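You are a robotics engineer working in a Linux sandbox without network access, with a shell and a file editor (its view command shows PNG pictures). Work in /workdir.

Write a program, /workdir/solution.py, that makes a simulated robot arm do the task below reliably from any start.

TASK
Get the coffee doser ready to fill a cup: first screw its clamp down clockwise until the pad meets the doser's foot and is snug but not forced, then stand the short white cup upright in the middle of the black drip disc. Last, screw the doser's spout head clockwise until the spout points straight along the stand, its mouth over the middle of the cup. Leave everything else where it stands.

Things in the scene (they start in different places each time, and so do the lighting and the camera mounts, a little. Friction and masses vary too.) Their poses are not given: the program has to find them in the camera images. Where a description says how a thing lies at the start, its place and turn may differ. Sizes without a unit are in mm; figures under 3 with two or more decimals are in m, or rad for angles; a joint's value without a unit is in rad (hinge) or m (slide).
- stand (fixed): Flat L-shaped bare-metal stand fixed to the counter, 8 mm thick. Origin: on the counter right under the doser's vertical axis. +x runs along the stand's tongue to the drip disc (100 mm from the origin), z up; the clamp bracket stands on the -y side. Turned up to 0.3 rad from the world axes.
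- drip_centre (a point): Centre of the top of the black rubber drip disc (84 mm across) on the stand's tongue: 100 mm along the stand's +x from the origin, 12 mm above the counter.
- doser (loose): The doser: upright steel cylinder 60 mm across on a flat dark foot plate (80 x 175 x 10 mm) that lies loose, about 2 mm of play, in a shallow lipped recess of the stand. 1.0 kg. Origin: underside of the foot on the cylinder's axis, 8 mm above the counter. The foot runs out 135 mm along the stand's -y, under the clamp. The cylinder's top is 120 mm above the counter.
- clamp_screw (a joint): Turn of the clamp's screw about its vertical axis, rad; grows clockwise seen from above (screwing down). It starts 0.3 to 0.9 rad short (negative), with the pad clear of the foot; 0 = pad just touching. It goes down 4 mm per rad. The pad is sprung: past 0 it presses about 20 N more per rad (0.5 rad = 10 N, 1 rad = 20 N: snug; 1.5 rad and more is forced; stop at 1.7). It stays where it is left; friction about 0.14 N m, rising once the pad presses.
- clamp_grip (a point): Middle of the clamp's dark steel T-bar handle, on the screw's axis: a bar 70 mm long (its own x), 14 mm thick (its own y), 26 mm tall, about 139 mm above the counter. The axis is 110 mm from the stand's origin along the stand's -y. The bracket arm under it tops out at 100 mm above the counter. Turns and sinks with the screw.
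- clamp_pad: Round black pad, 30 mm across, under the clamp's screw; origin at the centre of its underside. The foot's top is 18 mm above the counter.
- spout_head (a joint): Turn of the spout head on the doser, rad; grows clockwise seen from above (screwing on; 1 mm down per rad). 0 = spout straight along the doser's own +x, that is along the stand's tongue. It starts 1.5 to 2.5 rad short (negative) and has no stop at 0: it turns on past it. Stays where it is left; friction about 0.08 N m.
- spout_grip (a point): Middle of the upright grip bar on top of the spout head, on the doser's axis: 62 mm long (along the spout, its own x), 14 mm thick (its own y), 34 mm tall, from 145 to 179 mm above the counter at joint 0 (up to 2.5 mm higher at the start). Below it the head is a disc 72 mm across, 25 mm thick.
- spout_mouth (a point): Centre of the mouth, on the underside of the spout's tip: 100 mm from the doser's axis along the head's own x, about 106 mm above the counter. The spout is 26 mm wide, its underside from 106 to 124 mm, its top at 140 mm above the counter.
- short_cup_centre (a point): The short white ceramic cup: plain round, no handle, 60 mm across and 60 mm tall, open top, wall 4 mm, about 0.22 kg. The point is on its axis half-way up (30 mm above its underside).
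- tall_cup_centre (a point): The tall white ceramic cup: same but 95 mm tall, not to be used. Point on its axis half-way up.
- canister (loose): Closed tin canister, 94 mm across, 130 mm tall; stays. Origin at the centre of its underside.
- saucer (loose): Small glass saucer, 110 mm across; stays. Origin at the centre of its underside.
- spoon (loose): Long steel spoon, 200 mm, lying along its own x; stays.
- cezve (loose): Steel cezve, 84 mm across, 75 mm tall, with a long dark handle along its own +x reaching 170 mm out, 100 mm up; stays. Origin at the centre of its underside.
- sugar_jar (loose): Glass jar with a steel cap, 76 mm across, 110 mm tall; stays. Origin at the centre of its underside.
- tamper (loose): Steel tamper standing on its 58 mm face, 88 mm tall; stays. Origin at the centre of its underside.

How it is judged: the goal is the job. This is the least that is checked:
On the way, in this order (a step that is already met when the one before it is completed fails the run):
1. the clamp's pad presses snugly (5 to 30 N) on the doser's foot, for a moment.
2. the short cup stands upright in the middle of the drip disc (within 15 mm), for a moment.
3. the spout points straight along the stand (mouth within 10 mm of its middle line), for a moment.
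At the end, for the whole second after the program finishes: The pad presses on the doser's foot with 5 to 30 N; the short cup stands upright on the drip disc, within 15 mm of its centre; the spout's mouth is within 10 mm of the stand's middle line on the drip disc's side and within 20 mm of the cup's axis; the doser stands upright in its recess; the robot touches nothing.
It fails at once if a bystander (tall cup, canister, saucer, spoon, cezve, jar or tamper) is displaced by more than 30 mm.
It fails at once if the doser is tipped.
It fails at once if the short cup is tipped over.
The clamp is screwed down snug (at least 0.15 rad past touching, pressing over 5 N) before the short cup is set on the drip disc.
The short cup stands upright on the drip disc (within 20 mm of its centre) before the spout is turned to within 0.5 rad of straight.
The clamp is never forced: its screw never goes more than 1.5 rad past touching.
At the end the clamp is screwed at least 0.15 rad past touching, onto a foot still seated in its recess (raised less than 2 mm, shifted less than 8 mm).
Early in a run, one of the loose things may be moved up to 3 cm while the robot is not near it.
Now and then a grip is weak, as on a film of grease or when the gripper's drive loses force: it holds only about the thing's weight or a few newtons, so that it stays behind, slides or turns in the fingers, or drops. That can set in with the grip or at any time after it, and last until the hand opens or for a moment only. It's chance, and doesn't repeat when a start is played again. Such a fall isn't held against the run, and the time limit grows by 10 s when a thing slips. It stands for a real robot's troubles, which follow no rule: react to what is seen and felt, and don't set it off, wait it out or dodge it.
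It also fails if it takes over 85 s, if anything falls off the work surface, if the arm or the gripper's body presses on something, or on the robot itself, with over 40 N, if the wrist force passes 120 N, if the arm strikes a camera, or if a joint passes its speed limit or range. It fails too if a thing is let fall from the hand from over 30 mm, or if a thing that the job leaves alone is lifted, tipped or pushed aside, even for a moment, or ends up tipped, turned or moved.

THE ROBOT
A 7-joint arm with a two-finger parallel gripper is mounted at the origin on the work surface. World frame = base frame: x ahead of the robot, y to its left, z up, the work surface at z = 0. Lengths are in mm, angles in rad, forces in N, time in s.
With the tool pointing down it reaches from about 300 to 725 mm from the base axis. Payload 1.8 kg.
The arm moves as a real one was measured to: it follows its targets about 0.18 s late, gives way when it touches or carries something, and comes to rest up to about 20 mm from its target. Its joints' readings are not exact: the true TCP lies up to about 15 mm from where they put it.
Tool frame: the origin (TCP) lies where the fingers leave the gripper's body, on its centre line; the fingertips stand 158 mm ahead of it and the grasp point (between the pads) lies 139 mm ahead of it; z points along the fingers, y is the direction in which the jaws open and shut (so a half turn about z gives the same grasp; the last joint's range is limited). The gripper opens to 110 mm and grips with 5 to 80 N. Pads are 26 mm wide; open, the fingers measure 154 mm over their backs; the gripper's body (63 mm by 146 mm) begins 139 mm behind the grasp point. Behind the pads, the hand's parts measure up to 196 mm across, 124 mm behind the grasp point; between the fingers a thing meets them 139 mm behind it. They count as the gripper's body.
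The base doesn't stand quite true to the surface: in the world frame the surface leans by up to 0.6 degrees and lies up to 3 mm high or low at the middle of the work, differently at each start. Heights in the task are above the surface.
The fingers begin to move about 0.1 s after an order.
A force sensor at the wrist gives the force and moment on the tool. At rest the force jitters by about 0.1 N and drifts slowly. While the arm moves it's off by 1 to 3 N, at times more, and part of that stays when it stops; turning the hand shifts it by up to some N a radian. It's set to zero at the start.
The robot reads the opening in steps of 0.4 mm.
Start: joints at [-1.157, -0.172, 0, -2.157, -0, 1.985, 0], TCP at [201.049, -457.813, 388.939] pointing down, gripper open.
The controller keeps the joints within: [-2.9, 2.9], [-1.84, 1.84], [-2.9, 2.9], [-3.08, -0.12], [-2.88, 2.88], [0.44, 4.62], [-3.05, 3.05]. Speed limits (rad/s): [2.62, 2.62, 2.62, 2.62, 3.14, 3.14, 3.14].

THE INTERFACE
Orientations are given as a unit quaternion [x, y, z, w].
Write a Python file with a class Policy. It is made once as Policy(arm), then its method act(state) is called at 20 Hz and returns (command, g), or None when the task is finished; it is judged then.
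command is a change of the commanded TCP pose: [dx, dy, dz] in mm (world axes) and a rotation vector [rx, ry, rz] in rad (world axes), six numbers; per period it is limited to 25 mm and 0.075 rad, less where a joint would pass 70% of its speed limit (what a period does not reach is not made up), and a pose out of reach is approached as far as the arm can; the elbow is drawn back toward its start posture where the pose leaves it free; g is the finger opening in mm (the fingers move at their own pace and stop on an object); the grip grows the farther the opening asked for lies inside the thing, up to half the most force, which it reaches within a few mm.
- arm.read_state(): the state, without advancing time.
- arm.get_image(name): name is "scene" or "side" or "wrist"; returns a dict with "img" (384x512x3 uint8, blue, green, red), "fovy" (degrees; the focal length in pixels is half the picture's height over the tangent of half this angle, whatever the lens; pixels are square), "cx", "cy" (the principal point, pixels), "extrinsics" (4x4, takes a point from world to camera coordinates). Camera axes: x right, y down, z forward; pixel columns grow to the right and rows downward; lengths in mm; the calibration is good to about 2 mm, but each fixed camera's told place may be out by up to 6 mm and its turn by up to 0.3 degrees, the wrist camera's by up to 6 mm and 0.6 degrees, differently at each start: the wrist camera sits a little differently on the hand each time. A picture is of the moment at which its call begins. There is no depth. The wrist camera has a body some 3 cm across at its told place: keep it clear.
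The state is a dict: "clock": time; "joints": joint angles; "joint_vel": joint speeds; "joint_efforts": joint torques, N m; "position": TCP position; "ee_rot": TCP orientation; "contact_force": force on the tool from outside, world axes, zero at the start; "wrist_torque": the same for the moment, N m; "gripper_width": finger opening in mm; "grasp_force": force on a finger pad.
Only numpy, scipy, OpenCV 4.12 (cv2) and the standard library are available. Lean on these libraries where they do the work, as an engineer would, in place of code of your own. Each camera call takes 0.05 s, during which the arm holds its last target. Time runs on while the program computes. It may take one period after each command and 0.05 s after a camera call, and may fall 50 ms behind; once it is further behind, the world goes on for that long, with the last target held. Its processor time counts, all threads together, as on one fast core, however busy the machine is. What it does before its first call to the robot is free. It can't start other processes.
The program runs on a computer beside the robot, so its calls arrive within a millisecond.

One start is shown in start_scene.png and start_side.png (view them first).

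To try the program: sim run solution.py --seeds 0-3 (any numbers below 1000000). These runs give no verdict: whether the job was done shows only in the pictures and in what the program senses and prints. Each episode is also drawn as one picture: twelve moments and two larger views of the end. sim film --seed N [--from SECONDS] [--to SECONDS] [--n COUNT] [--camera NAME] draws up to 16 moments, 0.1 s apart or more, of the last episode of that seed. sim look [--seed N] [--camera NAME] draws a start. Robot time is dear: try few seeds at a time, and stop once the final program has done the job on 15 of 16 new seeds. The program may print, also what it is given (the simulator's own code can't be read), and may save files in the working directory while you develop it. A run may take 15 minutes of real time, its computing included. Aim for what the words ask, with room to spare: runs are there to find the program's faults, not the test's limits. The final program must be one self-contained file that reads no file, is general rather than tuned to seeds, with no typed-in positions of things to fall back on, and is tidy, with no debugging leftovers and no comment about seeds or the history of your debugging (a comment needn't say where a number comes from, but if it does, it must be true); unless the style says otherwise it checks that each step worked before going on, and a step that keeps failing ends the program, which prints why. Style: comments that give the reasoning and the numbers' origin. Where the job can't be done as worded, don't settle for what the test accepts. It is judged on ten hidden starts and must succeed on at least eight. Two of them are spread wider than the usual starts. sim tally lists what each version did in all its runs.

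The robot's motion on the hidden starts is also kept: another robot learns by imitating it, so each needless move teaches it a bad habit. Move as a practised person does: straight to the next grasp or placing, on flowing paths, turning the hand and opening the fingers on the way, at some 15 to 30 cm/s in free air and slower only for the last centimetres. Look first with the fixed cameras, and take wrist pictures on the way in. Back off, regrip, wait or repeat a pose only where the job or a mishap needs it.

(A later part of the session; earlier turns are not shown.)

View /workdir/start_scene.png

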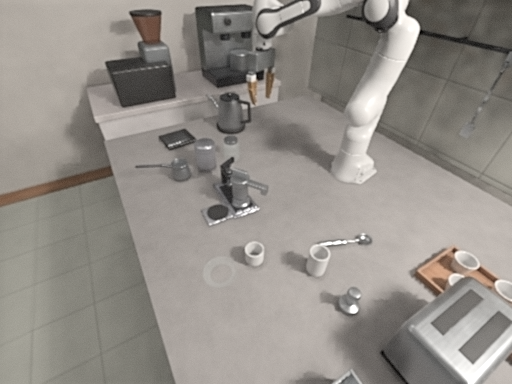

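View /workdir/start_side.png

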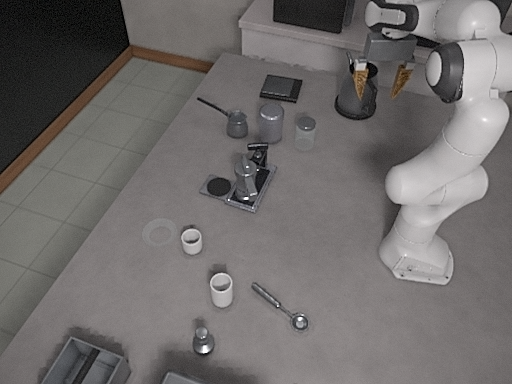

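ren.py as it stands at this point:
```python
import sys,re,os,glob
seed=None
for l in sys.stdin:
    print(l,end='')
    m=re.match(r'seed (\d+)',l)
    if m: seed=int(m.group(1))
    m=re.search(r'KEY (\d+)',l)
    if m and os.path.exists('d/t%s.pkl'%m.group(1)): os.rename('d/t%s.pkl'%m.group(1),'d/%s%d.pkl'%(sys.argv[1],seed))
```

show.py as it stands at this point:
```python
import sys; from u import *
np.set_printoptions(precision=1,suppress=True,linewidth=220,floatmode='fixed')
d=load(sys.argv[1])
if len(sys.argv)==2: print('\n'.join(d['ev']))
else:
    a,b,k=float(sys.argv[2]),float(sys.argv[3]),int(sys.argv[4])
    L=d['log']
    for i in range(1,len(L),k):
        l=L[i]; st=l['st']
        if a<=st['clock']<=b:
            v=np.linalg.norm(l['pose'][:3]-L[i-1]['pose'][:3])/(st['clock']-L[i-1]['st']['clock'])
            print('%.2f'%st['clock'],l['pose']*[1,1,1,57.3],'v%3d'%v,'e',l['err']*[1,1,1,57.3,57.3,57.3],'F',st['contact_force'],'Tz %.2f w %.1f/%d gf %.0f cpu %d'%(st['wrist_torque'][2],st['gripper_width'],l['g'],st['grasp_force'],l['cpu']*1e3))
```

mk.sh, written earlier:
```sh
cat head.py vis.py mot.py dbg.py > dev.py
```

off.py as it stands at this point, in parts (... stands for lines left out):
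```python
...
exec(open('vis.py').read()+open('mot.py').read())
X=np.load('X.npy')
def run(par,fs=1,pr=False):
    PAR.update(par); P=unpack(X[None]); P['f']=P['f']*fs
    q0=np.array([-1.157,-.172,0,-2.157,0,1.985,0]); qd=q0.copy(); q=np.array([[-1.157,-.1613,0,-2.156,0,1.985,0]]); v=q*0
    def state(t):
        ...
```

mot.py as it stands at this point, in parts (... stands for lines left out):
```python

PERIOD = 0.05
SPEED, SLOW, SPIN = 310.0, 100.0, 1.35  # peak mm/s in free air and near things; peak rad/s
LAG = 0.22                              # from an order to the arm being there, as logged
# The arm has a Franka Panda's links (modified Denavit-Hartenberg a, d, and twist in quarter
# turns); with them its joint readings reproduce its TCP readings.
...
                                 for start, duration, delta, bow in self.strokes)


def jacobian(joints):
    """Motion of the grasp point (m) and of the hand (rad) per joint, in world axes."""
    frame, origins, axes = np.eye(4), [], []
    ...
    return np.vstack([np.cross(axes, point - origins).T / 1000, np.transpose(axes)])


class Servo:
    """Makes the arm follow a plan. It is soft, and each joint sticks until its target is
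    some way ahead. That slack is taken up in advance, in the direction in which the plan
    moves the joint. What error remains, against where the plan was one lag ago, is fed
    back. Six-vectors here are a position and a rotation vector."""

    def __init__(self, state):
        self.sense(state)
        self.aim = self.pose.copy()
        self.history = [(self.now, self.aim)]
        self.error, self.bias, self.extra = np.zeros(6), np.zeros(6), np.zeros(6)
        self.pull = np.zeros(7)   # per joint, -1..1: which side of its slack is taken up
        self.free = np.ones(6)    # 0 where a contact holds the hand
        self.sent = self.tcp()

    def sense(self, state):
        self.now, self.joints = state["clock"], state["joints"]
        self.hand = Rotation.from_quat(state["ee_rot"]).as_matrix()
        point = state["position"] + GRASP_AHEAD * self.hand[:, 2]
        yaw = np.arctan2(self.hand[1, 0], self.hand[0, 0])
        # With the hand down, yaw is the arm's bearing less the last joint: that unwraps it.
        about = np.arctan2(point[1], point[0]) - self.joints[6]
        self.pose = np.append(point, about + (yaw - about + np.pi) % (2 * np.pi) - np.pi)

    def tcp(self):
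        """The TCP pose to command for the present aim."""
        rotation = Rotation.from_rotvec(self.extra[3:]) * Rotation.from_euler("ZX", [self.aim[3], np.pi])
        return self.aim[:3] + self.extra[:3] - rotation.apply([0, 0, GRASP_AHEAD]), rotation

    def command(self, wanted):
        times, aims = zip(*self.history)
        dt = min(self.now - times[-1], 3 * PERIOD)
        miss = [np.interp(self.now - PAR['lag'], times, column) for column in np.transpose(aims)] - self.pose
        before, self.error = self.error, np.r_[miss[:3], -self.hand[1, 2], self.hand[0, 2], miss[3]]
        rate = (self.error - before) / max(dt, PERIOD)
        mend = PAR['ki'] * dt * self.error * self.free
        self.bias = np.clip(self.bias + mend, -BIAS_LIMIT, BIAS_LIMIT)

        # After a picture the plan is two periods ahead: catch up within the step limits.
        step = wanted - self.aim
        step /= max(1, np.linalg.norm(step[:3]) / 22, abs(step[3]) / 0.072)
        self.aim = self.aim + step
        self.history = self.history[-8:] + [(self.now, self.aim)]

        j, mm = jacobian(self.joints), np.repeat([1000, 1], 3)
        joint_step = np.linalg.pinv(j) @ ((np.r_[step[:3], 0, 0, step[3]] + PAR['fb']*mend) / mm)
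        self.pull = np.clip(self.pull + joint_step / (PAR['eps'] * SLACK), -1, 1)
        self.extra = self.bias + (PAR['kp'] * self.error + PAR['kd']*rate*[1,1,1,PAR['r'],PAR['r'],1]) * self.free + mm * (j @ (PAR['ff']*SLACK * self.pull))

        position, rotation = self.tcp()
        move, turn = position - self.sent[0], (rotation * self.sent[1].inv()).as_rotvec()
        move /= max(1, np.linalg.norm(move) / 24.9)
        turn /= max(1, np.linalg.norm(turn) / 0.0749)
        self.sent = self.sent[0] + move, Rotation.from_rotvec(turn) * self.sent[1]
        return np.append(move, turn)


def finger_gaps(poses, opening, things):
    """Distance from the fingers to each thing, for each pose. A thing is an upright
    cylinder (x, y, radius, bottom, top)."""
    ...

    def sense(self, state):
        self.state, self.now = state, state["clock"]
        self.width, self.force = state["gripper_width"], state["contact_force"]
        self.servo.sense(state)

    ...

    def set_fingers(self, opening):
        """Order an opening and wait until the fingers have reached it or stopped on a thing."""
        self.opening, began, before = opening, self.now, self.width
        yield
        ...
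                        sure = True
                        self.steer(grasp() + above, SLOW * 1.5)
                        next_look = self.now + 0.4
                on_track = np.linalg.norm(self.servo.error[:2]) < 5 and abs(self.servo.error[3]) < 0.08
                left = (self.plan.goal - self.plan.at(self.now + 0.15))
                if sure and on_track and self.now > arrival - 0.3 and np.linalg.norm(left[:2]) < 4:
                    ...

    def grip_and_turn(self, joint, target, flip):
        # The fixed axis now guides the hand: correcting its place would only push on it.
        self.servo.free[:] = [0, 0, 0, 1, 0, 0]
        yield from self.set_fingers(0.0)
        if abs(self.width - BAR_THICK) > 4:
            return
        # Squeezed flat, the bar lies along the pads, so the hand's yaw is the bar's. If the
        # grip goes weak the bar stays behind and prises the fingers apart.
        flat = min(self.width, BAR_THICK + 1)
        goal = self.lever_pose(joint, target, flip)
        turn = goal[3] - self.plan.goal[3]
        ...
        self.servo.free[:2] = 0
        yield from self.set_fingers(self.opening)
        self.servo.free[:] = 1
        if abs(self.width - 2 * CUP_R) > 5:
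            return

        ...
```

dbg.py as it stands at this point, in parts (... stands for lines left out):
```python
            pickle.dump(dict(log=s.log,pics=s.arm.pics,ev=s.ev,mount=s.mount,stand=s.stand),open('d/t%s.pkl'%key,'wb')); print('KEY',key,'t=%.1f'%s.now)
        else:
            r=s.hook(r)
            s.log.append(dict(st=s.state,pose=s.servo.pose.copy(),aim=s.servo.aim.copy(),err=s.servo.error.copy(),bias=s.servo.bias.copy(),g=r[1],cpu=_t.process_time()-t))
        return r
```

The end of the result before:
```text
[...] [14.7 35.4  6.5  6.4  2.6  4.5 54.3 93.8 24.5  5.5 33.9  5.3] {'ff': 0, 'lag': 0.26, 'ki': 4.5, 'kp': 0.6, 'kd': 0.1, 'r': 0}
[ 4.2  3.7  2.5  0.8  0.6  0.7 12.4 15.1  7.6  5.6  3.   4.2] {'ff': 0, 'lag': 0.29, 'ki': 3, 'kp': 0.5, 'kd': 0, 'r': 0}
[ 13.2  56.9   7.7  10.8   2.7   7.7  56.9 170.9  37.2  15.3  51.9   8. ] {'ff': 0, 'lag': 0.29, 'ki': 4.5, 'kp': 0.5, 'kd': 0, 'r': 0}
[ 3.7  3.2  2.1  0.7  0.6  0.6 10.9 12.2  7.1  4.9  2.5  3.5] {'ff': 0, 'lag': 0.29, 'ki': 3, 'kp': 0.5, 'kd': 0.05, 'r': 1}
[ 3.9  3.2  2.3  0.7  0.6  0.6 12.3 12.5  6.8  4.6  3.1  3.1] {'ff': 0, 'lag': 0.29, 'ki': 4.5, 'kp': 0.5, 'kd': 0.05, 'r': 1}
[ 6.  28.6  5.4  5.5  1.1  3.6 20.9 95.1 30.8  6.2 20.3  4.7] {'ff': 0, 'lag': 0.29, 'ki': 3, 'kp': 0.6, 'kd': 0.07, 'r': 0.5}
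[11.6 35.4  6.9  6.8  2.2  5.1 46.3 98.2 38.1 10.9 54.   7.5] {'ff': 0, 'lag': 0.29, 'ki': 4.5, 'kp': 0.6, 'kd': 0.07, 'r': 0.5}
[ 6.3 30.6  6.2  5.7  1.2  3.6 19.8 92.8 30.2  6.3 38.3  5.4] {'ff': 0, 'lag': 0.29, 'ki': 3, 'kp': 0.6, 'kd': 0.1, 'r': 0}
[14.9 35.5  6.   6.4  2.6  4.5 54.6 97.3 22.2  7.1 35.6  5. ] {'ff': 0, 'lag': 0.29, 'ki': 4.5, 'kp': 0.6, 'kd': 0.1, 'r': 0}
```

```bash
cd /workdir; export OMP_NUM_THREADS=1; sed -i "s/P\['f'\]=P\['f'\]\*fs/P['f']=P['f']*fs; P['kd'][0,4]=3.5/" off.py; python3 off.py "[dict(ff=0,lag=.26,ki=ki,kp=kp,kd=kd,r=1) for kp,kd in ((.4,0),(.5,.05),(.7,.05),(.7,.1),(1,.1),(1,.15)) for ki in (3,4.5)]+[dict(ff=.45,fb=.4,lag=.26,ki=3,kp=kp,kd=kd,r=1) for kp,kd in ((.4,0),(.5,.05),(.7,.1),(1,.15))]"
```

```text
[ 4.3  2.4  3.6  0.6  0.6  0.4 12.9  6.9 10.4  5.3  2.   4. ] {'ff': 0, 'lag': 0.26, 'ki': 3, 'kp': 0.4, 'kd': 0, 'r': 1}
[ 4.6  2.6  4.6  0.7  0.7  0.4 15.3  8.4 13.   2.9  2.   4.7] {'ff': 0, 'lag': 0.26, 'ki': 4.5, 'kp': 0.4, 'kd': 0, 'r': 1}
[ 3.6  2.1  2.8  0.5  0.5  0.4 10.3  5.6  9.1  4.6  1.8  2.6] {'ff': 0, 'lag': 0.26, 'ki': 3, 'kp': 0.5, 'kd': 0.05, 'r': 1}
[ 3.8  2.   3.2  0.5  0.5  0.4 12.9  5.2  9.3  3.2  2.   2.4] {'ff': 0, 'lag': 0.26, 'ki': 4.5, 'kp': 0.5, 'kd': 0.05, 'r': 1}
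[3.3 1.9 2.7 0.5 0.5 0.4 8.9 4.9 8.4 3.9 1.7 2. ] {'ff': 0, 'lag': 0.26, 'ki': 3, 'kp': 0.7, 'kd': 0.05, 'r': 1}
[ 3.2  1.8  2.9  0.5  0.5  0.4 10.4  4.5  8.3  2.8  2.   1.6] {'ff': 0, 'lag': 0.26, 'ki': 4.5, 'kp': 0.7, 'kd': 0.05, 'r': 1}
[3.  1.9 2.4 0.5 0.5 0.4 8.3 4.9 8.5 3.7 1.8 2.1] {'ff': 0, 'lag': 0.26, 'ki': 3, 'kp': 0.7, 'kd': 0.1, 'r': 1}
[2.9 1.7 2.5 0.5 0.4 0.4 8.2 4.7 8.  2.8 1.9 1.6] {'ff': 0, 'lag': 0.26, 'ki': 4.5, 'kp': 0.7, 'kd': 0.1, 'r': 1}
[2.7 1.7 2.3 0.4 0.4 0.3 7.5 5.6 8.1 3.  1.7 2.2] {'ff': 0, 'lag': 0.26, 'ki': 3, 'kp': 1, 'kd': 0.1, 'r': 1}
[2.7 1.6 2.4 0.4 0.4 0.3 7.3 6.  8.6 2.6 1.9 1.8] {'ff': 0, 'lag': 0.26, 'ki': 4.5, 'kp': 1, 'kd': 0.1, 'r': 1}
[2.5 2.1 2.3 0.4 0.4 0.4 7.2 8.  8.1 3.4 1.9 2.6] {'ff': 0, 'lag': 0.26, 'ki': 3, 'kp': 1, 'kd': 0.15, 'r': 1}
[2.4 2.1 2.4 0.4 0.4 0.4 6.7 8.8 8.3 3.1 2.1 2.3] {'ff': 0, 'lag': 0.26, 'ki': 4.5, 'kp': 1, 'kd': 0.15, 'r': 1}
[ 3.5  2.4  2.8  0.6  0.6  0.4 10.4  8.   7.7  3.   3.   3.2] {'ff': 0.45, 'fb': 0.4, 'lag': 0.26, 'ki': 3, 'kp': 0.4, 'kd': 0, 'r': 1}
[3.  2.  2.4 0.5 0.5 0.4 8.4 6.2 6.6 2.5 2.7 2.7] {'ff': 0.45, 'fb': 0.4, 'lag': 0.26, 'ki': 3, 'kp': 0.5, 'kd': 0.05, 'r': 1}
[2.6 1.8 2.1 0.4 0.5 0.3 7.1 5.  6.9 2.2 2.3 2.4] {'ff': 0.45, 'fb': 0.4, 'lag': 0.26, 'ki': 3, 'kp': 0.7, 'kd': 0.1, 'r': 1}
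[2.3 2.3 2.2 0.4 0.4 0.4 6.2 8.9 8.1 2.1 1.9 2.7] {'ff': 0.45, 'fb': 0.4, 'lag': 0.26, 'ki': 3, 'kp': 1, 'kd': 0.15, 'r': 1}
```

```bash
cd /workdir; python3 - <<'E'
s=open('mot.py').read()
a=s.index('def jacobian'); b=s.index('def finger_gaps')
s=s[:a]+'''class Servo:
    """Makes the arm follow a plan. Friction and weight leave it up to 20 mm and some
    degrees off, so it is compared with where the plan was one lag ago, and a PID adds to
    the orders. Six-vectors here are a position and a rotation vector."""

    GAINS = 0.7, 4.0, 0.06  # P, I (1/s), D (s); tuned on a model fitted to logged moves
    MOST = np.array([35, 35, 35, 0.08, 0.08, 0.25])  # no winding up against an obstacle

    def __init__(self, state):
        self.sense(state)
        self.aim = self.pose.copy()
        self.history = [(self.now, self.aim)]
        self.error, self.rate, self.extra = np.zeros((3, 6))
        self.free = np.ones(6)  # 0 where a contact holds the hand and feedback must rest
        self.sent = self.tcp()

    def sense(self, state):
        self.now = state["clock"]
        self.hand = Rotation.from_quat(state["ee_rot"]).as_matrix()
        point = state["position"] + GRASP_AHEAD * self.hand[:, 2]
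        yaw = np.arctan2(self.hand[1, 0], self.hand[0, 0])
        # With the hand down, yaw is the arm's bearing less the last joint: that unwraps it.
        about = np.arctan2(point[1], point[0]) - state["joints"][6]
        self.pose = np.append(point, about + (yaw - about + np.pi) % (2 * np.pi) - np.pi)

    def tcp(self):
        """The TCP pose to order for the present aim."""
        rotation = Rotation.from_rotvec(self.extra[3:]) * Rotation.from_euler("ZX", [self.aim[3], np.pi])
        return self.aim[:3] + self.extra[:3] - rotation.apply([0, 0, GRASP_AHEAD]), rotation

    def command(self, wanted):
        times, aims = zip(*self.history)
        dt = np.clip(self.now - times[-1], PERIOD, 3 * PERIOD)
        miss = [np.interp(self.now - LAG, times, column) for column in np.transpose(aims)] - self.pose
        error = np.r_[miss[:3], -self.hand[1, 2], self.hand[0, 2], miss[3]]
        rate = (error - self.error) / dt
        # In increments, so that resting the feedback causes no jump.
        change = np.dot(self.GAINS, [error - self.error, error * dt, rate - self.rate])
        self.extra = np.clip(self.extra + change * self.free, -self.MOST, self.MOST)
        self.error, self.rate = error, rate

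        # After a picture the plan is two periods ahead: catch up within the step limits.
        step = wanted - self.aim
        self.aim = self.aim + step / max(1, np.linalg.norm(step[:3]) / 22, abs(step[3]) / 0.072)
        self.history = self.history[-8:] + [(self.now, self.aim)]

        position, rotation = self.tcp()
        move, turn = position - self.sent[0], (rotation * self.sent[1].inv()).as_rotvec()
        move /= max(1, np.linalg.norm(move) / 24.9)
        turn /= max(1, np.linalg.norm(turn) / 0.0749)
        self.sent = self.sent[0] + move, Rotation.from_rotvec(turn) * self.sent[1]
        return np.append(move, turn)


'''+s[b:]
a=s.index('LAG = 0.22'); b=s.index('UP = ')
s=s[:a]+"LAG = 0.26                              # the arm's 0.18 s, plus what friction and our period add\n"+s[b:]
s=s.replace('abs(self.servo.error[3])','abs(self.servo.error[5])').replace('[0, 0, 0, 1, 0, 0]','[0, 0, 0, 0, 0, 1]')
s=s.replace('if abs(self.width - BAR_THICK) > 4:','if not BAR_THICK - 4 < self.width < BAR_THICK + 10:').replace('min(self.width, BAR_THICK + 1)','self.width')
s=s.replace('if abs(self.width - 2 * CUP_R) > 5:','if abs(self.width - 2 * CUP_R) > 10:')
open('mot.py','w').write(s)
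E
sed -i 's/bias=s.servo.bias/bias=s.servo.extra/' dbg.py
sh mk.sh; sim run dev.py --seeds 0 | python3 ren.py r; python3 show.py r0; python3 show.py r0 1.5 40 2
```

```text
seed 0: ran (18.85 s)
  peaks (forces smoothed over 0.04 s; joint_speed as a share of its limit): {'wrist_N': 17.95, 'joint_speed': 0.42}
  printed:
    Done: clamp snug, cup on the drip disc, spout over the cup.
    KEY 4201203 t=17.4
seed 0 drawn, picture: /workdir/pics/film_31_0.png
1 run
1.50 stand True [457.57 -66.29   3.27] [-16.94  -0.46   0.07] 0.969 258 hand [ 345.05 -258.57  245.08   -0.2 ]
1.50   lever spout False 2.0 -> 2.0 [279.61  56.1    0.16]
1.50   lever clamp True 0.6 -> 0.576 [3172.18  426.61    1.  ]
4.65 stand True [461.29 -64.14   3.71] [-16.57  -0.05   0.11] 0.955 221 hand [ 426.09 -166.51  152.48   -1.09]
4.65   lever clamp True -0.794 -> -0.764 [854.96 128.03   0.46]
5.00 carry (array([-0.09, -0.09]), array([0., 0., 0., 0.]), np.float64(47.6987981986793), np.float64(35.45016720892316), np.float64(28.314427695008334)) [542.76 165.18   3.55] [458.93 245.8    3.55] [array([377.76, 375.18])]
6.60 cup True [549.31 166.81   5.59] 1.0 80 inhand [  -4.71  123.57 -218.96] offdisc [ -7.84 259.46  -9.96]
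7.90 carry (array([-0.09, -0.09]), array([0., 0., 0., 0.]), np.float64(54.066892696310944), np.float64(38.05160284286825), np.float64(29.34554096461642)) [549.31 166.81   5.59] [458.93 245.8    3.55] [array([377.76, 375.18])]
8.75 cup True [552.44 165.98  23.94] 0.792 53 inhand [ -2.06  -0.16 -37.57] offdisc [ -4.71 258.63   8.38]
9.05 cup True [553.11 141.8   42.6 ] 0.774 53 inhand [ -1.92  -0.04 -37.57] offdisc [ -4.05 234.45  27.05]
9.40 cup True [552.28  54.41  34.25] 0.736 53 inhand [ -1.04  -0.08 -36.52] offdisc [ -4.87 147.06  18.69]
9.75 cup True [550.34 -30.43  40.36] 0.722 54 inhand [ -1.17  -0.25 -36.53] offdisc [-6.82 62.22 24.8 ]
9.75 stand True [461.89 -63.84   2.75] [-16.78  -0.     0.1 ] 0.833 102 hand [551.52 -30.28  76.89  -0.09]
10.05 cup True [549.77 -81.02  38.61] 0.745 51 inhand [ -1.24  -0.17 -36.41] offdisc [-7.88 11.69 24.03]
10.05 stand False [461.89 -63.84   2.75] [-16.78  -0.     0.1 ] 0.745 51 hand [551.02 -80.97  75.02  -0.09]
10.40 cup True [557.55 -90.41  33.03] 0.686 51 inhand [ -1.16  -0.03 -36.37] offdisc [-0.1   2.3  18.45]
10.40 stand False [461.89 -63.84   2.75] [-16.78  -0.     0.1 ] 0.686 51 hand [558.71 -90.49  69.4   -0.09]
11.30 cup True [559.81 -92.3   18.24] 0.685 73 inhand [ -1.33   0.4  -36.05] offdisc [2.16 0.41 3.66]
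11.30 stand False [461.89 -63.84   2.75] [-16.78  -0.     0.1 ] 0.685 73 hand [561.1  -92.82  54.29  -0.09]
11.90 stand True [460.57 -65.04  -1.19] [-16.34  -0.03   0.1 ] 0.951 123 hand [555.01 -90.05 102.45   0.06]
11.90   lever spout False 2.0 -> 2.0 [0. 0. 0.]
12.35 stand True [461.65 -64.83  -2.32] [-17.81  -0.26  -0.02] 0.913 172 hand [524.28 -81.89 213.36   0.52]
12.35   lever spout True 2.0 -> 1.596 [1022.3    11.19    0.53]
12.75 stand True [462.2  -66.12  -1.8 ] [-17.72  -0.26  -0.09] 0.884 173 hand [495.38 -73.66 221.7    0.95]
12.75   lever spout True 1.596 -> 1.596 [1647.98   52.92    0.68]
16.25 stand True [463.22 -63.62   3.58] [-16.99   0.25   0.33] 0.883 206 hand [460.82 -63.09 169.82  -0.3 ]
16.25   lever spout True 0.01 -> -0.008 [2096.75  321.92    0.63]
1.55 [ 353.2 -247.2  245.1   -8.5] v284 e [ 0.6 -1.6 -0.1  0.4 -0.0  0.2] F [-5.0 -0.3  0.2] Tz 0.04 w 43.8/44 gf 0 cpu 89
1.65 [ 366.8 -227.0  244.9   -3.2] v223 e [ 3.4  0.6  0.1  0.4 -0.0  1.1] F [-4.6 -0.6  0.7] Tz 0.02 w 43.8/44 gf 0 cpu 1
1.75 [ 378.7 -210.4  244.5    2.4] v207 e [5.2 2.2 0.1 0.6 0.2 0.7] F [-6.5 -1.4 -0.1] Tz 0.03 w 43.8/44 gf 0 cpu 1
1.85 [ 393.5 -194.9  241.1    7.8] v218 e [5.2 2.1 0.0 0.8 0.6 0.2] F [-5.0 -2.2  0.4] Tz 0.05 w 43.8/44 gf 0 cpu 3
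1.95 [ 405.4 -182.9  231.9   10.6] v185 e [ 6.7 -1.7 -0.9  0.7  0.6  0.9] F [-4.8 -2.2 -0.0] Tz 0.03 w 43.8/44 gf 0 cpu 1
2.05 [ 414.9 -175.2  218.1   13.5] v184 e [ 5.8 -1.9 -1.2  0.3  0.4  0.7] F [-4.6 -1.8  0.2] Tz 0.06 w 43.8/44 gf 0 cpu 0
2.15 [ 423.0 -173.4  202.7   15.1] v170 e [ 1.9  2.1  0.6 -0.2  0.2  0.6] F [-6.2 -2.5 -0.9] Tz 0.09 w 43.8/44 gf 0 cpu 0
2.25 [ 427.3 -173.2  189.1   15.5] v132 e [-1.6  2.9  3.0 -0.7 -0.0  0.6] F [-5.4 -4.1 -0.1] Tz 0.06 w 43.8/44 gf 0 cpu 2
2.35 [ 428.7 -171.4  178.8   15.9] v 97 e [-3.0  1.1  4.6 -0.9 -0.2  0.2] F [-5.6 -3.7 -1.3] Tz 0.08 w 43.8/44 gf 0 cpu 1
2.45 [ 428.3 -170.1  171.6   16.3] v 65 e [-2.6 -0.2  1.9 -0.6 -0.1 -0.2] F [-6.3 -2.8 -0.6] Tz 0.07 w 43.8/44 gf 0 cpu 1
2.55 [ 427.0 -169.8  166.3   16.5] v 52 e [-1.3 -0.4 -1.8 -0.4 -0.0 -0.4] F [-6.3 -3.3 -0.3] Tz 0.06 w 43.8/44 gf 0 cpu 1
2.65 [ 425.1 -170.2  162.2   16.5] v 42 e [ 0.6 -0.1 -3.5 -0.3  0.0 -0.4] F [-6.1 -3.6 -0.4] Tz 0.07 w 43.8/44 gf 0 cpu 1
2.75 [ 424.2 -170.7  159.4   16.5] v 25 e [ 1.5  0.5 -1.9 -0.2  0.0 -0.5] F [-6.5 -3.4 -0.8] Tz 0.07 w 43.8/0 gf 0 cpu 0
2.85 [ 424.5 -170.7  158.0   16.7] v 12 e [ 1.2  0.4 -0.5 -0.1  0.0 -0.6] F [-6.3 -3.9 -0.2] Tz 0.07 w 34.8/0 gf 0 cpu 1
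2.95 [ 424.8 -170.0  157.6   16.7] v  6 e [ 0.9 -0.3 -0.1 -0.1  0.0 -0.7] F [-9.2 -2.5  3.3] Tz 0.09 w 18.5/0 gf 40 cpu 1
3.05 [ 424.7 -170.0  157.7   16.5] v  0 e [ 0.9 -0.3 -0.2 -0.1  0.0 -0.5] F [-8.3 -2.7  2.0] Tz 0.12 w 18.5/0 gf 40 cpu 0
3.15 [ 424.7 -170.0  157.7   16.3] v  0 e [ 1.0 -0.3 -0.2 -0.1  0.0 -0.2] F [-7.5 -2.9  0.9] Tz 0.15 w 18.5/0 gf 40 cpu 1
3.25 [ 424.7 -169.9  157.7   15.4] v  0 e [ 1.0 -0.4 -0.2 -0.1  0.0  0.5] F [-7.3 -3.0  1.0] Tz 0.22 w 18.5/0 gf 40 cpu 1
3.35 [ 424.6 -169.8  157.6   13.5] v  1 e [ 1.1 -0.5 -0.2 -0.1  0.0  0.8] F [-6.9 -3.6 -0.0] Tz 0.21 w 18.1/0 gf 40 cpu 1
3.45 [ 424.6 -169.7  157.3   10.4] v  2 e [ 1.1 -0.6 -0.2 -0.1 -0.0  0.6] F [-6.7 -2.6  0.4] Tz 0.22 w 18.1/0 gf 40 cpu 0
3.55 [ 424.5 -169.5  157.0    5.8] v  4 e [ 1.2 -0.8 -0.2 -0.2 -0.0  0.6] F [-5.9 -2.2 -0.8] Tz 0.26 w 18.1/0 gf 40 cpu 1
3.65 [ 424.5 -169.2  156.6    0.1] v  4 e [ 1.2 -1.1 -0.3 -0.2 -0.1  0.6] F [-6.1 -0.7 -0.6] Tz 0.21 w 18.1/0 gf 40 cpu 2
3.75 [ 424.6 -168.9  156.2   -6.3] v  6 e [ 1.1 -1.4 -0.3 -0.2 -0.1  0.4] F [-5.7 -0.6 -0.3] Tz 0.22 w 18.1/0 gf 40 cpu 0
3.85 [ 424.6 -168.5  155.7  -13.4] v  6 e [ 1.1 -1.8 -0.3 -0.2 -0.1  0.2] F [-4.8 -0.9  0.3] Tz 0.24 w 18.1/0 gf 40 cpu 2
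3.95 [ 424.8 -168.1  155.2  -20.8] v  6 e [ 0.9 -2.2 -0.3 -0.2 -0.1  0.0] F [-5.0 -0.1 -0.3] Tz 0.23 w 18.1/0 gf 40 cpu 0
4.05 [ 424.9 -167.7  154.7  -28.3] v  6 e [ 0.8 -2.5 -0.4 -0.1 -0.1 -0.2] F [-4.0  0.2  0.2] Tz 0.24 w 18.1/0 gf 40 cpu 0
4.15 [ 425.1 -167.4  154.3  -35.7] v  6 e [ 0.6 -2.9 -0.4 -0.0 -0.1 -0.4] F [-3.2  0.3 -0.2] Tz 0.27 w 18.1/0 gf 40 cpu 1
4.25 [ 425.3 -167.1  153.8  -42.7] v  5 e [ 0.4 -3.2 -0.5  0.0 -0.1 -0.6] F [-2.4  0.5  0.5] Tz 0.29 w 18.1/0 gf 40 cpu 1
4.35 [ 425.6 -166.9  153.4  -49.2] v  5 e [ 0.1 -3.4 -0.5  0.1 -0.1 -0.8] F [-1.9  1.0 -0.8] Tz 0.29 w 18.1/0 gf 40 cpu 1
4.45 [ 425.8 -166.7  153.0  -54.8] v  4 e [-0.1 -3.6 -0.6  0.1 -0.1 -1.0] F [-0.9  2.1 -0.5] Tz 0.31 w 18.1/0 gf 40 cpu 0
4.55 [ 426.0 -166.5  152.7  -59.3] v  3 e [-0.3 -3.7 -0.6  0.1 -0.1 -1.1] F [-0.3  2.5 -0.5] Tz 0.32 w 18.1/0 gf 40 cpu 0
4.70 [ 426.1 -166.5  152.4  -63.5] v  1 e [-0.4 -3.8 -0.6  0.1 -0.1 -1.3] F [-0.1  2.7  0.2] Tz 0.32 w 18.1/44 gf 40 cpu 69
4.90 [ 426.5 -167.2  152.4  -65.9] v 11 e [-0.8 -3.1 -0.6  0.2 -0.0  0.2] F [ 0.0 -0.1 -0.0] Tz -0.01 w 38.2/44 gf 0 cpu 21
5.00 [ 426.5 -168.1  152.5  -66.3] v  7 e [-0.8 -2.2 -0.7  0.2  0.0  0.6] F [-0.1  0.0 -0.3] Tz -0.01 w 43.5/44 gf 0 cpu 62
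5.10 [ 426.4 -168.7  152.5  -66.3] v  5 e [-0.7 -1.6 -0.7  0.2  0.0  0.7] F [-0.4  0.2 -0.4] Tz 0.01 w 43.8/86 gf 0 cpu 1
5.20 [ 426.1 -169.4  152.5  -66.4] v  9 e [-0.4 -0.9 -0.7  0.2  0.0  0.8] F [-0.3 -0.2 -0.4] Tz 0.00 w 52.9/86 gf 0 cpu 1
5.30 [ 425.7 -170.6  152.6  -66.6] v 12 e [ 0.0  0.3 -0.8  0.2  0.1  0.9] F [ 0.1 -0.1 -0.4] Tz 0.01 w 80.5/86 gf 0 cpu 2
5.40 [ 426.7 -171.5  154.1  -66.5] v 32 e [-1.0  1.2  2.2  0.2  0.2  0.9] F [-0.9  0.5 -2.0] Tz -0.00 w 85.4/86 gf 0 cpu 1
5.50 [ 429.4 -171.8  161.5  -66.2] v 96 e [-3.7  1.5  7.5  0.2  0.5  0.5] F [-0.7 -0.8 -1.9] Tz -0.01 w 85.8/86 gf 0 cpu 1
5.60 [ 429.6 -169.0  178.1  -65.4] v193 e [-3.6 -0.5  8.2  0.0 -0.0 -0.1] F [-0.6 -0.2 -1.1] Tz -0.02 w 85.8/86 gf 0 cpu 0
5.70 [ 432.1 -163.3  201.6  -64.1] v253 e [-4.0 -0.1  2.6  0.2 -0.0 -0.3] F [-0.2 -1.4  1.0] Tz 0.01 w 86.2/86 gf 0 cpu 1
5.80 [ 437.6 -153.4  222.4  -62.0] v225 e [-5.4  1.8 -3.6  0.7  0.7 -0.2] F [ 0.3 -1.4  2.5] Tz 0.01 w 86.2/86 gf 0 cpu 1
5.90 [ 440.5 -136.1  231.4  -58.9] v201 e [-2.5  1.0 -5.2  0.9  0.9 -0.4] F [-1.5 -2.3  2.6] Tz -0.01 w 86.2/86 gf 0 cpu 1
6.00 [ 443.5 -112.8  230.7  -55.1] v246 e [ 1.6 -1.6 -4.0  0.8  0.4 -0.4] F [-0.7  0.6  1.0] Tz -0.00 w 86.2/86 gf 0 cpu 1
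6.10 [449.5 -87.2 227.2 -50.9] v269 e [ 4.0 -3.3 -0.5  0.6  0.1 -0.3] F [-1.5  0.8  0.3] Tz -0.01 w 86.2/86 gf 0 cpu 1
6.20 [457.7 -61.2 225.1 -46.2] v274 e [ 5.1 -2.7  1.6  0.4 -0.2 -0.3] F [-2.7 -0.2 -0.2] Tz 0.01 w 86.2/86 gf 0 cpu 1
6.30 [468.9 -34.9 225.9 -41.2] v291 e [ 3.8 -1.0  0.8  0.4 -0.0 -0.2] F [-4.0 -1.8 -0.2] Tz 0.01 w 86.2/86 gf 0 cpu 1
6.40 [481.0  -6.7 227.7 -36.1] v311 e [ 1.8 -0.1 -1.0  0.3  0.2 -0.0] F [-3.2 -0.3 -0.7] Tz 0.01 w 86.2/86 gf 0 cpu 0
6.50 [491.7  23.4 228.0 -31.0] v320 e [ 1.2 -1.0 -1.3  0.0  0.3  0.1] F [-4.9 -0.8 -0.2] Tz 0.03 w 86.2/86 gf 0 cpu 0
6.65 [502.5  67.8 220.9 -23.6] v304 e [ 5.2 -3.2  1.6 -0.6 -0.3  0.3] F [-3.1 -0.4  0.7] Tz 0.03 w 86.2/86 gf 0 cpu 31
6.75 [509.9  90.7 210.3 -19.6] v249 e [ 6.9 -0.1 -1.0 -0.6 -0.5  1.0] F [-4.9 -0.1  0.5] Tz 0.02 w 86.2/86 gf 0 cpu 0
6.85 [521.8 106.9 195.2 -15.5] v269 e [ 2.2  4.1 -3.1 -0.1  0.0  0.6] F [-3.6 -2.1  2.9] Tz 0.02 w 86.2/86 gf 0 cpu 0
6.95 [534.4 127.4 171.8 -11.1] v357 e [-1.9  3.9 -1.2  0.1  0.5 -0.2] F [-4.4 -1.1  1.6] Tz 0.04 w 86.2/86 gf 0 cpu 0
7.05 [538.0 148.6 143.9  -8.9] v338 e [ 4.8  2.2  1.4 -0.5 -0.5  0.9] F [-5.1 -1.0  0.1] Tz 0.04 w 86.2/86 gf 0 cpu 1
7.15 [542.5 160.5 119.4  -6.6] v260 e [ 5.0  1.2  5.8 -0.3 -0.9  0.6] F [-4.7  0.3  0.2] Tz 0.05 w 86.2/86 gf 0 cpu 0
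7.25 [549.7 166.6 102.1  -5.3] v171 e [-0.5 -0.2  6.7 -0.2 -0.5  0.1] F [-4.8 -0.3 -2.4] Tz 0.06 w 86.2/86 gf 0 cpu 0
7.35 [551.6 167.6  93.0  -5.3] v 74 e [-2.3 -0.8  4.8 -0.4 -0.7  0.2] F [-4.8 -1.6 -0.8] Tz 0.04 w 86.2/86 gf 0 cpu 0
7.45 [552.6 164.8  89.4  -5.2] v 45 e [-3.3  2.0  0.3 -0.2 -0.6  0.1] F [-5.3 -1.7 -0.2] Tz 0.03 w 86.2/86 gf 0 cpu 0
7.55 [555.1 164.1  85.9  -5.0] v 46 e [-5.8  2.7 -5.6 -0.0  0.0 -0.1] F [-4.3 -1.8  0.7] Tz 0.04 w 86.2/86 gf 0 cpu 1
7.65 [553.6 166.3  77.7  -4.8] v104 e [-4.3  0.5 -7.3 -0.2  0.3 -0.4] F [-5.7 -2.0  0.7] Tz 0.04 w 86.2/86 gf 0 cpu 0
7.75 [549.1 167.6  65.0  -4.5] v140 e [ 0.2 -0.8 -4.0 -0.1 -0.1 -0.6] F [-6.5 -1.3  0.2] Tz 0.04 w 86.2/86 gf 0 cpu 1
7.85 [547.7 167.1  52.9  -4.4] v111 e [ 1.6 -0.3  0.0 -0.1 -0.3 -0.8] F [-5.3 -1.5 -0.7] Tz 0.04 w 86.2/86 gf 0 cpu 0
7.95 [549.4 165.9  45.7  -4.5] v 62 e [-0.0  0.9  1.9 -0.1 -0.2 -0.6] F [-5.4 -1.7 -0.9] Tz 0.05 w 86.2/45 gf 0 cpu 1
8.05 [549.9 164.4  43.7  -4.6] v 15 e [-0.6  2.4  2.0 -0.0 -0.2 -0.5] F [-5.7 -1.9 -0.5] Tz 0.04 w 76.7/45 gf 0 cpu 0
8.15 [550.5 164.6  43.8  -4.6] v  3 e [-1.2  2.2  1.8  0.1 -0.1 -0.5] F [-5.8 -2.0  0.8] Tz 0.05 w 56.7/45 gf 40 cpu 0
8.25 [550.5 164.6  43.9  -4.6] v  0 e [-1.2  2.2  1.7  0.2 -0.0 -0.5] F [-6.1 -1.7  1.2] Tz 0.07 w 56.7/45 gf 40 cpu 0
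8.35 [550.5 164.7  43.9  -4.7] v  1 e [-1.2  2.1  1.7  0.3  0.0 -0.5] F [-6.4 -1.7  0.6] Tz 0.06 w 56.7/45 gf 40 cpu 0
8.45 [550.6 164.7  44.2  -4.7] v  3 e [-1.3  2.1  1.4  0.4  0.1 -0.4] F [-5.7 -1.7 -2.2] Tz 0.04 w 56.7/45 gf 40 cpu 0
8.55 [551.5 165.1  46.1  -5.0] v 30 e [-2.1  1.7  3.3  0.2  0.2 -0.1] F [-5.4 -1.9 -3.2] Tz 0.04 w 56.7/45 gf 40 cpu 0
8.65 [554.0 166.2  51.9  -5.3] v 76 e [-4.6  0.6  6.7 -0.0  0.7  0.2] F [-5.1 -2.9 -3.7] Tz 0.04 w 56.7/45 gf 40 cpu 1
8.80 [553.7 164.6  66.8  -5.8] v105 e [-4.3  1.5  5.2  0.1  0.6  0.7] F [-4.7 -0.5 -2.4] Tz 0.04 w 56.7/45 gf 40 cpu 19
8.90 [552.8 159.3  76.1  -5.9] v104 e [-3.2  0.5 -2.3  0.3  0.5  0.8] F [-5.9 -1.4 -1.8] Tz 0.02 w 56.7/45 gf 40 cpu 0
9.00 [554.8 150.0  80.8  -5.5] v119 e [-4.8 -2.9 -7.0  0.1  0.6  0.4] F [-5.3 -0.4  0.1] Tz 0.04 w 56.7/45 gf 40 cpu 0
9.15 [552.9 117.6  74.7  -5.3] v269 e [-1.9  2.4 -0.9  0.3 -0.3  0.2] F [-4.5 -1.6 -1.7] Tz 0.06 w 56.7/45 gf 40 cpu 1
9.25 [550.2  91.6  69.2  -5.5] v259 e [ 1.5  5.6  4.6  0.5 -1.1  0.4] F [-5.6 -1.8 -3.2] Tz 0.03 w 56.7/45 gf 40 cpu 1
9.35 [551.6  67.0  68.9  -5.3] v246 e [ 1.0  8.0  4.8  0.1 -1.0  0.2] F [-4.9 -1.5 -3.4] Tz 0.03 w 56.7/45 gf 40 cpu 1
9.50 [555.4  28.6  75.5  -5.2] v258 e [-1.3  3.3 -1.8  0.1 -0.2  0.1] F [-5.5 -3.2 -1.5] Tz 0.05 w 56.7/45 gf 40 cpu 0
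9.60 [554.8   7.1  78.4  -5.3] v208 e [ 0.3 -1.9 -4.6  0.2 -0.1  0.2] F [-3.9 -1.6  0.1] Tz 0.05 w 56.7/45 gf 40 cpu 0
9.70 [552.5 -16.4  77.6  -5.0] v251 e [ 3.3 -0.8 -3.8 -0.1 -0.2 -0.1] F [-4.9 -0.3 -2.7] Tz 0.03 w 56.7/45 gf 40 cpu 1
9.85 [550.7 -57.1  76.2  -5.3] v252 e [ 6.5  3.3 -2.4 -0.0 -0.1  0.2] F [-5.5 -4.3 -1.7] Tz 0.06 w 56.7/45 gf 40 cpu 1
9.95 [549.9 -73.7  75.7  -5.5] v138 e [ 7.9  2.0 -1.9  0.1  0.1  0.4] F [-6.1 -3.1 -2.6] Tz 0.06 w 56.7/45 gf 40 cpu 1
10.10 [552.6 -82.7  74.5  -5.0] v 52 e [ 5.8 -6.2 -1.5 -0.1  0.2 -0.1] F [-5.1 -2.0 -1.9] Tz 0.06 w 56.7/45 gf 40 cpu 34
10.20 [556.2 -84.8  73.0  -5.1] v 41 e [ 2.6 -7.7 -1.5 -0.1  0.2 -0.0] F [-5.3 -1.3 -2.5] Tz 0.04 w 56.7/45 gf 40 cpu 1
10.30 [558.5 -87.4  71.1  -5.1] v 39 e [ 0.4 -5.2  0.0 -0.0  0.1 -0.0] F [-4.8 -1.8 -2.0] Tz 0.05 w 56.7/45 gf 40 cpu 1
10.45 [558.6 -91.5  69.0  -5.1] v 27 e [ 0.3 -1.1  2.0 -0.0  0.0 -0.0] F [-5.4 -1.7 -2.8] Tz 0.04 w 56.7/45 gf 40 cpu 30
10.55 [559.0 -92.1  69.3  -5.2] v  8 e [-0.1 -0.6  1.7 -0.0  0.1  0.0] F [-5.4 -1.4 -2.1] Tz 0.05 w 56.7/45 gf 40 cpu 1
10.65 [560.0 -92.2  70.1  -5.2] v 13 e [-1.1 -0.4  0.9 -0.0  0.2  0.0] F [-4.9 -1.8 -1.8] Tz 0.06 w 56.7/45 gf 40 cpu 1
10.75 [560.3 -92.3  70.2  -5.2] v  3 e [-1.4 -0.4  0.8 -0.0  0.2  0.0] F [-5.2 -1.7 -1.4] Tz 0.05 w 56.7/45 gf 40 cpu 1
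10.85 [559.2 -92.1  67.7  -5.1] v 36 e [-0.4 -0.6 -0.8 -0.0 -0.1  0.0] F [-5.7 -1.9 -1.7] Tz 0.06 w 56.7/45 gf 40 cpu 2
10.95 [559.0 -92.2  62.0  -5.1] v 63 e [-0.1 -0.6 -4.3 -0.0 -0.2  0.0] F [-4.9 -2.1 -2.0] Tz 0.05 w 56.7/45 gf 40 cpu 2
11.05 [560.5 -92.7  54.4  -5.1] v 80 e [-1.7 -0.1 -4.8  0.0 -0.1 -0.0] F [-8.6  3.6 27.3] Tz 0.00 w 56.7/86 gf 40 cpu 2
11.15 [561.0 -92.6  54.5  -5.1] v  0 e [-2.2 -0.1 -6.6 -0.0 -0.1  0.0] F [-7.3 -1.0  4.7] Tz 0.03 w 56.7/86 gf 40 cpu 0
11.25 [561.1 -92.7  54.4  -5.1] v  4 e [-2.3 -0.1 -6.4 -0.0 -0.0  0.0] F [-5.5 -1.8 -0.3] Tz 0.02 w 78.6/86 gf 0 cpu 1
11.40 [561.0 -93.0  54.2  -5.2] v  2 e [-2.2  0.2  0.2 -0.0 -0.0  0.0] F [-5.6 -1.9 -0.2] Tz 0.05 w 85.8/86 gf 0 cpu 1
11.50 [561.1 -93.1  54.3  -5.1] v  2 e [-2.3  0.4  0.1 -0.0 -0.0 -0.0] F [-5.6 -1.9 -0.9] Tz 0.03 w 85.8/86 gf 0 cpu 1
11.60 [561.8 -93.2  55.9  -4.4] v 25 e [-3.2  0.5 -0.1 -0.0  0.1 -0.6] F [-5.9 -1.8 -1.0] Tz 0.06 w 86.2/86 gf 0 cpu 2
11.70 [564.0 -93.3  62.6  -2.8] v 86 e [-6.6  1.0  2.6  0.0  0.6 -0.9] F [-5.1 -2.7 -1.1] Tz 0.04 w 86.2/86 gf 0 cpu 1
11.80 [561.2 -92.2  77.2  -0.4] v175 e [-6.3  0.6  5.9 -0.1  0.4 -0.6] F [-5.6 -2.3 -1.9] Tz 0.04 w 86.2/86 gf 0 cpu 0
11.95 [552.9 -89.1 118.7   5.8] v307 e [-3.7 -0.8  1.4 -0.4 -0.1 -0.6] F [-3.5 -3.6 -1.6] Tz 0.06 w 86.2/44 gf 0 cpu 83
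12.05 [550.1 -87.6 152.4  10.0] v329 e [-5.9 -0.8 -4.8 -0.4  0.7  0.4] F [-5.3 -2.8  0.2] Tz 0.06 w 86.2/44 gf 0 cpu 1
12.15 [542.7 -85.4 179.0  15.3] v264 e [-3.4 -1.6 -8.6 -0.4  0.9  0.4] F [-4.5 -3.9  0.6] Tz 0.06 w 60.1/44 gf 0 cpu 1
12.25 [530.2 -82.6 198.9  22.6] v226 e [ 3.6 -2.7 -7.4 -0.5  0.2 -1.1] F [-7.3 -2.5  0.4] Tz 0.07 w 46.1/44 gf 0 cpu 1
12.40 [523.2 -82.0 218.3  33.2] v116 e [-1.0  0.2  2.4 -0.2  0.5  0.6] F [-7.5 -4.7 -0.5] Tz 0.07 w 44.2/44 gf 0 cpu 90
12.50 [519.9 -81.3 224.8  39.5] v 65 e [-5.2  1.8  0.9 -0.2  0.5  2.3] F [-6.2 -5.0  0.2] Tz 0.07 w 43.8/44 gf 0 cpu 1
12.60 [512.7 -79.3 226.8  46.0] v 88 e [-4.1  1.6 -1.1 -0.2 -0.0  2.2] F [-5.5 -5.6  1.4] Tz 0.08 w 43.8/44 gf 0 cpu 0
12.70 [501.6 -75.6 223.8  52.9] v135 e [-0.3  0.0  1.4 -0.2 -0.6  1.0] F [-6.4 -7.9  0.0] Tz 0.13 w 43.8/44 gf 0 cpu 1
12.85 [485.3 -71.5 219.6  55.3] v 95 e [ 4.3 -0.8  3.3 -0.1 -1.3  0.5] F [-7.1 -7.0 -0.4] Tz 0.11 w 43.8/44 gf 0 cpu 1
12.95 [478.9 -69.9 220.5  57.5] v 55 e [ 4.1 -0.5  0.8 -0.0 -1.2 -2.0] F [-6.2 -7.8  0.2] Tz 0.09 w 43.8/44 gf 0 cpu 1
13.05 [475.2 -68.8 222.1  60.1] v 41 e [ 2.0 -0.0 -1.7  0.0 -0.6 -2.4] F [-5.7 -7.9  0.3] Tz 0.11 w 43.8/44 gf 0 cpu 1
13.15 [469.9 -67.5 222.2  62.8] v 58 e [ 2.2 -0.4 -1.6  0.1 -0.4 -0.2] F [-5.3 -8.2 -0.1] Tz 0.11 w 43.8/44 gf 0 cpu 1
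13.25 [464.9 -66.0 220.9  66.8] v 49 e [ 3.2 -1.1 -0.1  0.1 -0.4  0.4] F [-6.1 -7.7 -0.3] Tz 0.12 w 43.8/44 gf 0 cpu 0
13.35 [463.1 -65.4 218.6  70.7] v 29 e [ 1.7 -0.8  1.5  0.0 -0.1 -0.0] F [-5.2 -8.2  0.6] Tz 0.12 w 43.8/44 gf 0 cpu 2
13.45 [462.5 -65.8 213.7  72.2] v 57 e [0.2 0.3 0.6 0.0 0.2 0.7] F [-5.2 -8.0  0.9] Tz 0.10 w 43.8/44 gf 0 cpu 1
13.55 [460.1 -65.7 206.5  72.9] v 80 e [ 1.8  0.4 -1.6  0.1  0.2  0.8] F [-5.6 -8.2  0.1] Tz 0.09 w 43.8/44 gf 0 cpu 1
13.65 [458.7 -64.9 197.5  73.8] v 96 e [ 3.2 -0.4 -2.4  0.1  0.3 -0.1] F [-6.2 -8.7 -0.3] Tz 0.11 w 43.8/44 gf 0 cpu 1
13.75 [458.8 -64.7 187.2  73.9] v103 e [ 3.1 -0.6 -1.8  0.1  0.3 -0.2] F [-5.6 -8.3 -0.2] Tz 0.09 w 43.8/44 gf 0 cpu 0
13.85 [458.9 -64.8 178.2  73.9] v 83 e [ 3.0 -0.5 -0.6  0.1  0.0 -0.2] F [-6.0 -8.6 -0.4] Tz 0.10 w 43.8/44 gf 0 cpu 0
13.95 [459.9 -65.0 172.6  73.9] v 48 e [ 2.0 -0.3  0.6  0.1 -0.2 -0.2] F [-6.1 -8.7 -0.6] Tz 0.10 w 43.8/0 gf 0 cpu 0
14.05 [462.2 -65.3 171.2  73.9] v 33 e [-0.3  0.0  1.6  0.1  0.0 -0.2] F [-4.1 -8.6  0.9] Tz 0.09 w 34.8/0 gf 1 cpu 0
14.15 [462.0 -65.1 171.3  74.0] v 24 e [-0.1 -0.2  1.5  0.1  0.0 -0.2] F [-9.2 -7.3  1.5] Tz 0.06 w 12.1/0 gf 40 cpu 1
14.25 [462.0 -65.1 171.3  74.0] v  0 e [-0.0 -0.2  1.5  0.1  0.0 -0.2] F [-8.8 -7.5  1.8] Tz 0.06 w 12.1/0 gf 40 cpu 0
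14.35 [462.0 -65.1 171.3  74.0] v  0 e [-0.0 -0.2  1.5  0.1  0.0 -0.2] F [-8.8 -7.5  1.9] Tz 0.04 w 12.1/0 gf 40 cpu 0
14.45 [462.0 -65.1 171.3  73.9] v  0 e [-0.0 -0.2  1.5  0.1  0.0 -0.2] F [-8.9 -7.5  1.8] Tz 0.07 w 12.1/0 gf 40 cpu 1
14.55 [462.0 -65.1 171.3  73.1] v  0 e [-0.0 -0.2  1.5  0.1  0.0 -0.1] F [-9.1 -7.5  2.2] Tz 0.23 w 12.1/0 gf 40 cpu 0
14.65 [461.9 -65.1 171.2  70.7] v  0 e [-0.0 -0.2  1.5  0.1  0.0  0.0] F [-9.8 -7.4  2.0] Tz 0.22 w 12.1/0 gf 40 cpu 0
14.75 [461.9 -65.1 171.2  67.0] v  0 e [ 0.0 -0.2  1.5  0.1  0.0  0.1] F [-10.5  -6.9   2.6] Tz 0.22 w 12.1/0 gf 40 cpu 1
14.85 [461.8 -65.1 171.1  62.2] v  1 e [ 0.1 -0.3  1.5  0.2  0.0  0.2] F [-11.6  -5.9   2.7] Tz 0.24 w 12.1/0 gf 40 cpu 0
14.95 [461.7 -65.0 171.0  56.5] v  1 e [ 0.2 -0.3  1.5  0.3 -0.0  0.2] F [-12.3  -5.5   3.7] Tz 0.24 w 12.1/0 gf 40 cpu 1
15.05 [461.6 -64.9 170.9  50.0] v  1 e [ 0.3 -0.4  1.5  0.4 -0.0  0.1] F [-12.9  -5.1   5.0] Tz 0.23 w 12.1/0 gf 40 cpu 0
15.15 [461.5 -64.7 170.8  42.9] v  2 e [ 0.4 -0.6  1.4  0.5 -0.1  0.1] F [-13.4  -3.3   4.2] Tz 0.22 w 12.1/0 gf 40 cpu 1
15.25 [461.3 -64.6 170.7  35.4] v  2 e [ 0.6 -0.8  1.4  0.5 -0.1  0.0] F [-12.5  -2.6   4.0] Tz 0.20 w 12.1/0 gf 40 cpu 1
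15.35 [461.2 -64.4 170.6  27.8] v  2 e [ 0.7 -0.9  1.4  0.5 -0.1 -0.1] F [-12.4  -2.7   3.5] Tz 0.22 w 12.1/0 gf 40 cpu 2
15.45 [461.2 -64.2 170.5  20.2] v  2 e [ 0.7 -1.1  1.4  0.5 -0.1 -0.2] F [-12.2  -0.8   4.8] Tz 0.19 w 12.1/0 gf 40 cpu 1
15.55 [461.1 -64.0 170.3  12.9] v  2 e [ 0.8 -1.3  1.4  0.5 -0.1 -0.3] F [-12.5  -1.5   3.8] Tz 0.20 w 12.1/0 gf 40 cpu 0
15.65 [461.0 -63.8 170.2   5.9] v  2 e [ 0.9 -1.5  1.4  0.5 -0.1 -0.4] F [-11.1  -1.0   3.7] Tz 0.17 w 12.1/0 gf 40 cpu 1
15.75 [461.0 -63.6 170.1  -0.5] v  2 e [ 0.9 -1.7  1.4  0.4 -0.2 -0.5] F [-10.5   0.2   3.6] Tz 0.18 w 12.1/0 gf 40 cpu 0
15.85 [460.9 -63.4 170.0  -6.1] v  1 e [ 1.0 -1.9  1.4  0.4 -0.2 -0.7] F [-10.5   1.0   3.1] Tz 0.15 w 12.1/0 gf 40 cpu 2
15.95 [460.9 -63.3 169.9 -10.6] v  1 e [ 1.0 -2.0  1.4  0.4 -0.2 -0.8] F [-9.7  1.7  2.5] Tz 0.12 w 12.1/0 gf 40 cpu 1
16.05 [460.9 -63.2 169.9 -14.0] v  1 e [ 1.1 -2.1  1.4  0.4 -0.2 -0.9] F [-8.9  1.1  2.1] Tz 0.12 w 12.1/0 gf 40 cpu 0
16.15 [460.8 -63.1 169.8 -16.1] v  0 e [ 1.1 -2.2  1.4  0.3 -0.2 -1.0] F [-8.2  1.6  1.1] Tz 0.11 w 12.1/0 gf 40 cpu 0
16.30 [460.8 -63.1 169.8 -17.5] v  0 e [ 1.1 -2.2  1.4  0.3 -0.2 -0.2] F [-7.8  1.5  0.9] Tz 0.12 w 12.1/44 gf 40 cpu 67
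16.40 [460.8 -63.1 169.8 -17.8] v  0 e [ 1.1 -2.2  1.4  0.3 -0.2  0.1] F [-8.0  1.6  0.9] Tz 0.12 w 12.1/44 gf 40 cpu 1
16.50 [461.8 -63.9 170.1 -17.9] v 18 e [ 0.1 -1.5  1.1  0.3  0.0  0.2] F [-4.2 -0.6 -0.1] Tz 0.04 w 35.2/44 gf 0 cpu 1
16.60 [462.3 -65.0 170.3 -18.0] v 11 e [-0.4 -0.3  0.9  0.4  0.1  0.3] F [-4.4 -1.0 -0.0] Tz 0.03 w 43.1/44 gf 0 cpu 1
16.70 [462.3 -65.6 170.3 -18.1] v  4 e [-0.4  0.3  0.9  0.3  0.1  0.4] F [-4.7 -0.7 -0.3] Tz 0.04 w 43.8/44 gf 0 cpu 0
16.80 [462.4 -66.0 170.5 -18.1] v  6 e [-0.5  0.7  0.7  0.3  0.2  0.4] F [-4.7 -0.6 -0.7] Tz 0.05 w 43.8/44 gf 0 cpu 1
16.90 [465.1 -66.9 173.5 -18.2] v 57 e [-3.2  1.6  2.2  0.4  0.5  0.5] F [-3.6 -0.9 -1.2] Tz 0.03 w 43.8/44 gf 0 cpu 0
17.00 [467.2 -67.8 182.5 -18.3] v107 e [-5.3  2.5  5.4  0.4  0.7  0.6] F [-4.1 -1.3 -1.5] Tz 0.03 w 43.8/44 gf 0 cpu 1
17.10 [465.3 -68.1 198.4 -18.4] v176 e [-3.4  2.8  5.5  0.4  0.1  0.7] F [-3.6 -1.0 -0.4] Tz 0.02 w 43.8/44 gf 0 cpu 0
17.20 [465.3 -68.2 218.0 -18.4] v196 e [-3.4  2.9  1.1  0.4  0.3  0.7] F [-3.8 -1.7  0.3] Tz 0.04 w 43.8/44 gf 0 cpu 0
17.30 [466.5 -67.9 232.5 -18.3] v121 e [-4.6  2.5 -3.4  0.6  1.0  0.6] F [-4.8 -0.6  1.8] Tz 0.02 w 43.8/44 gf 0 cpu 0
```

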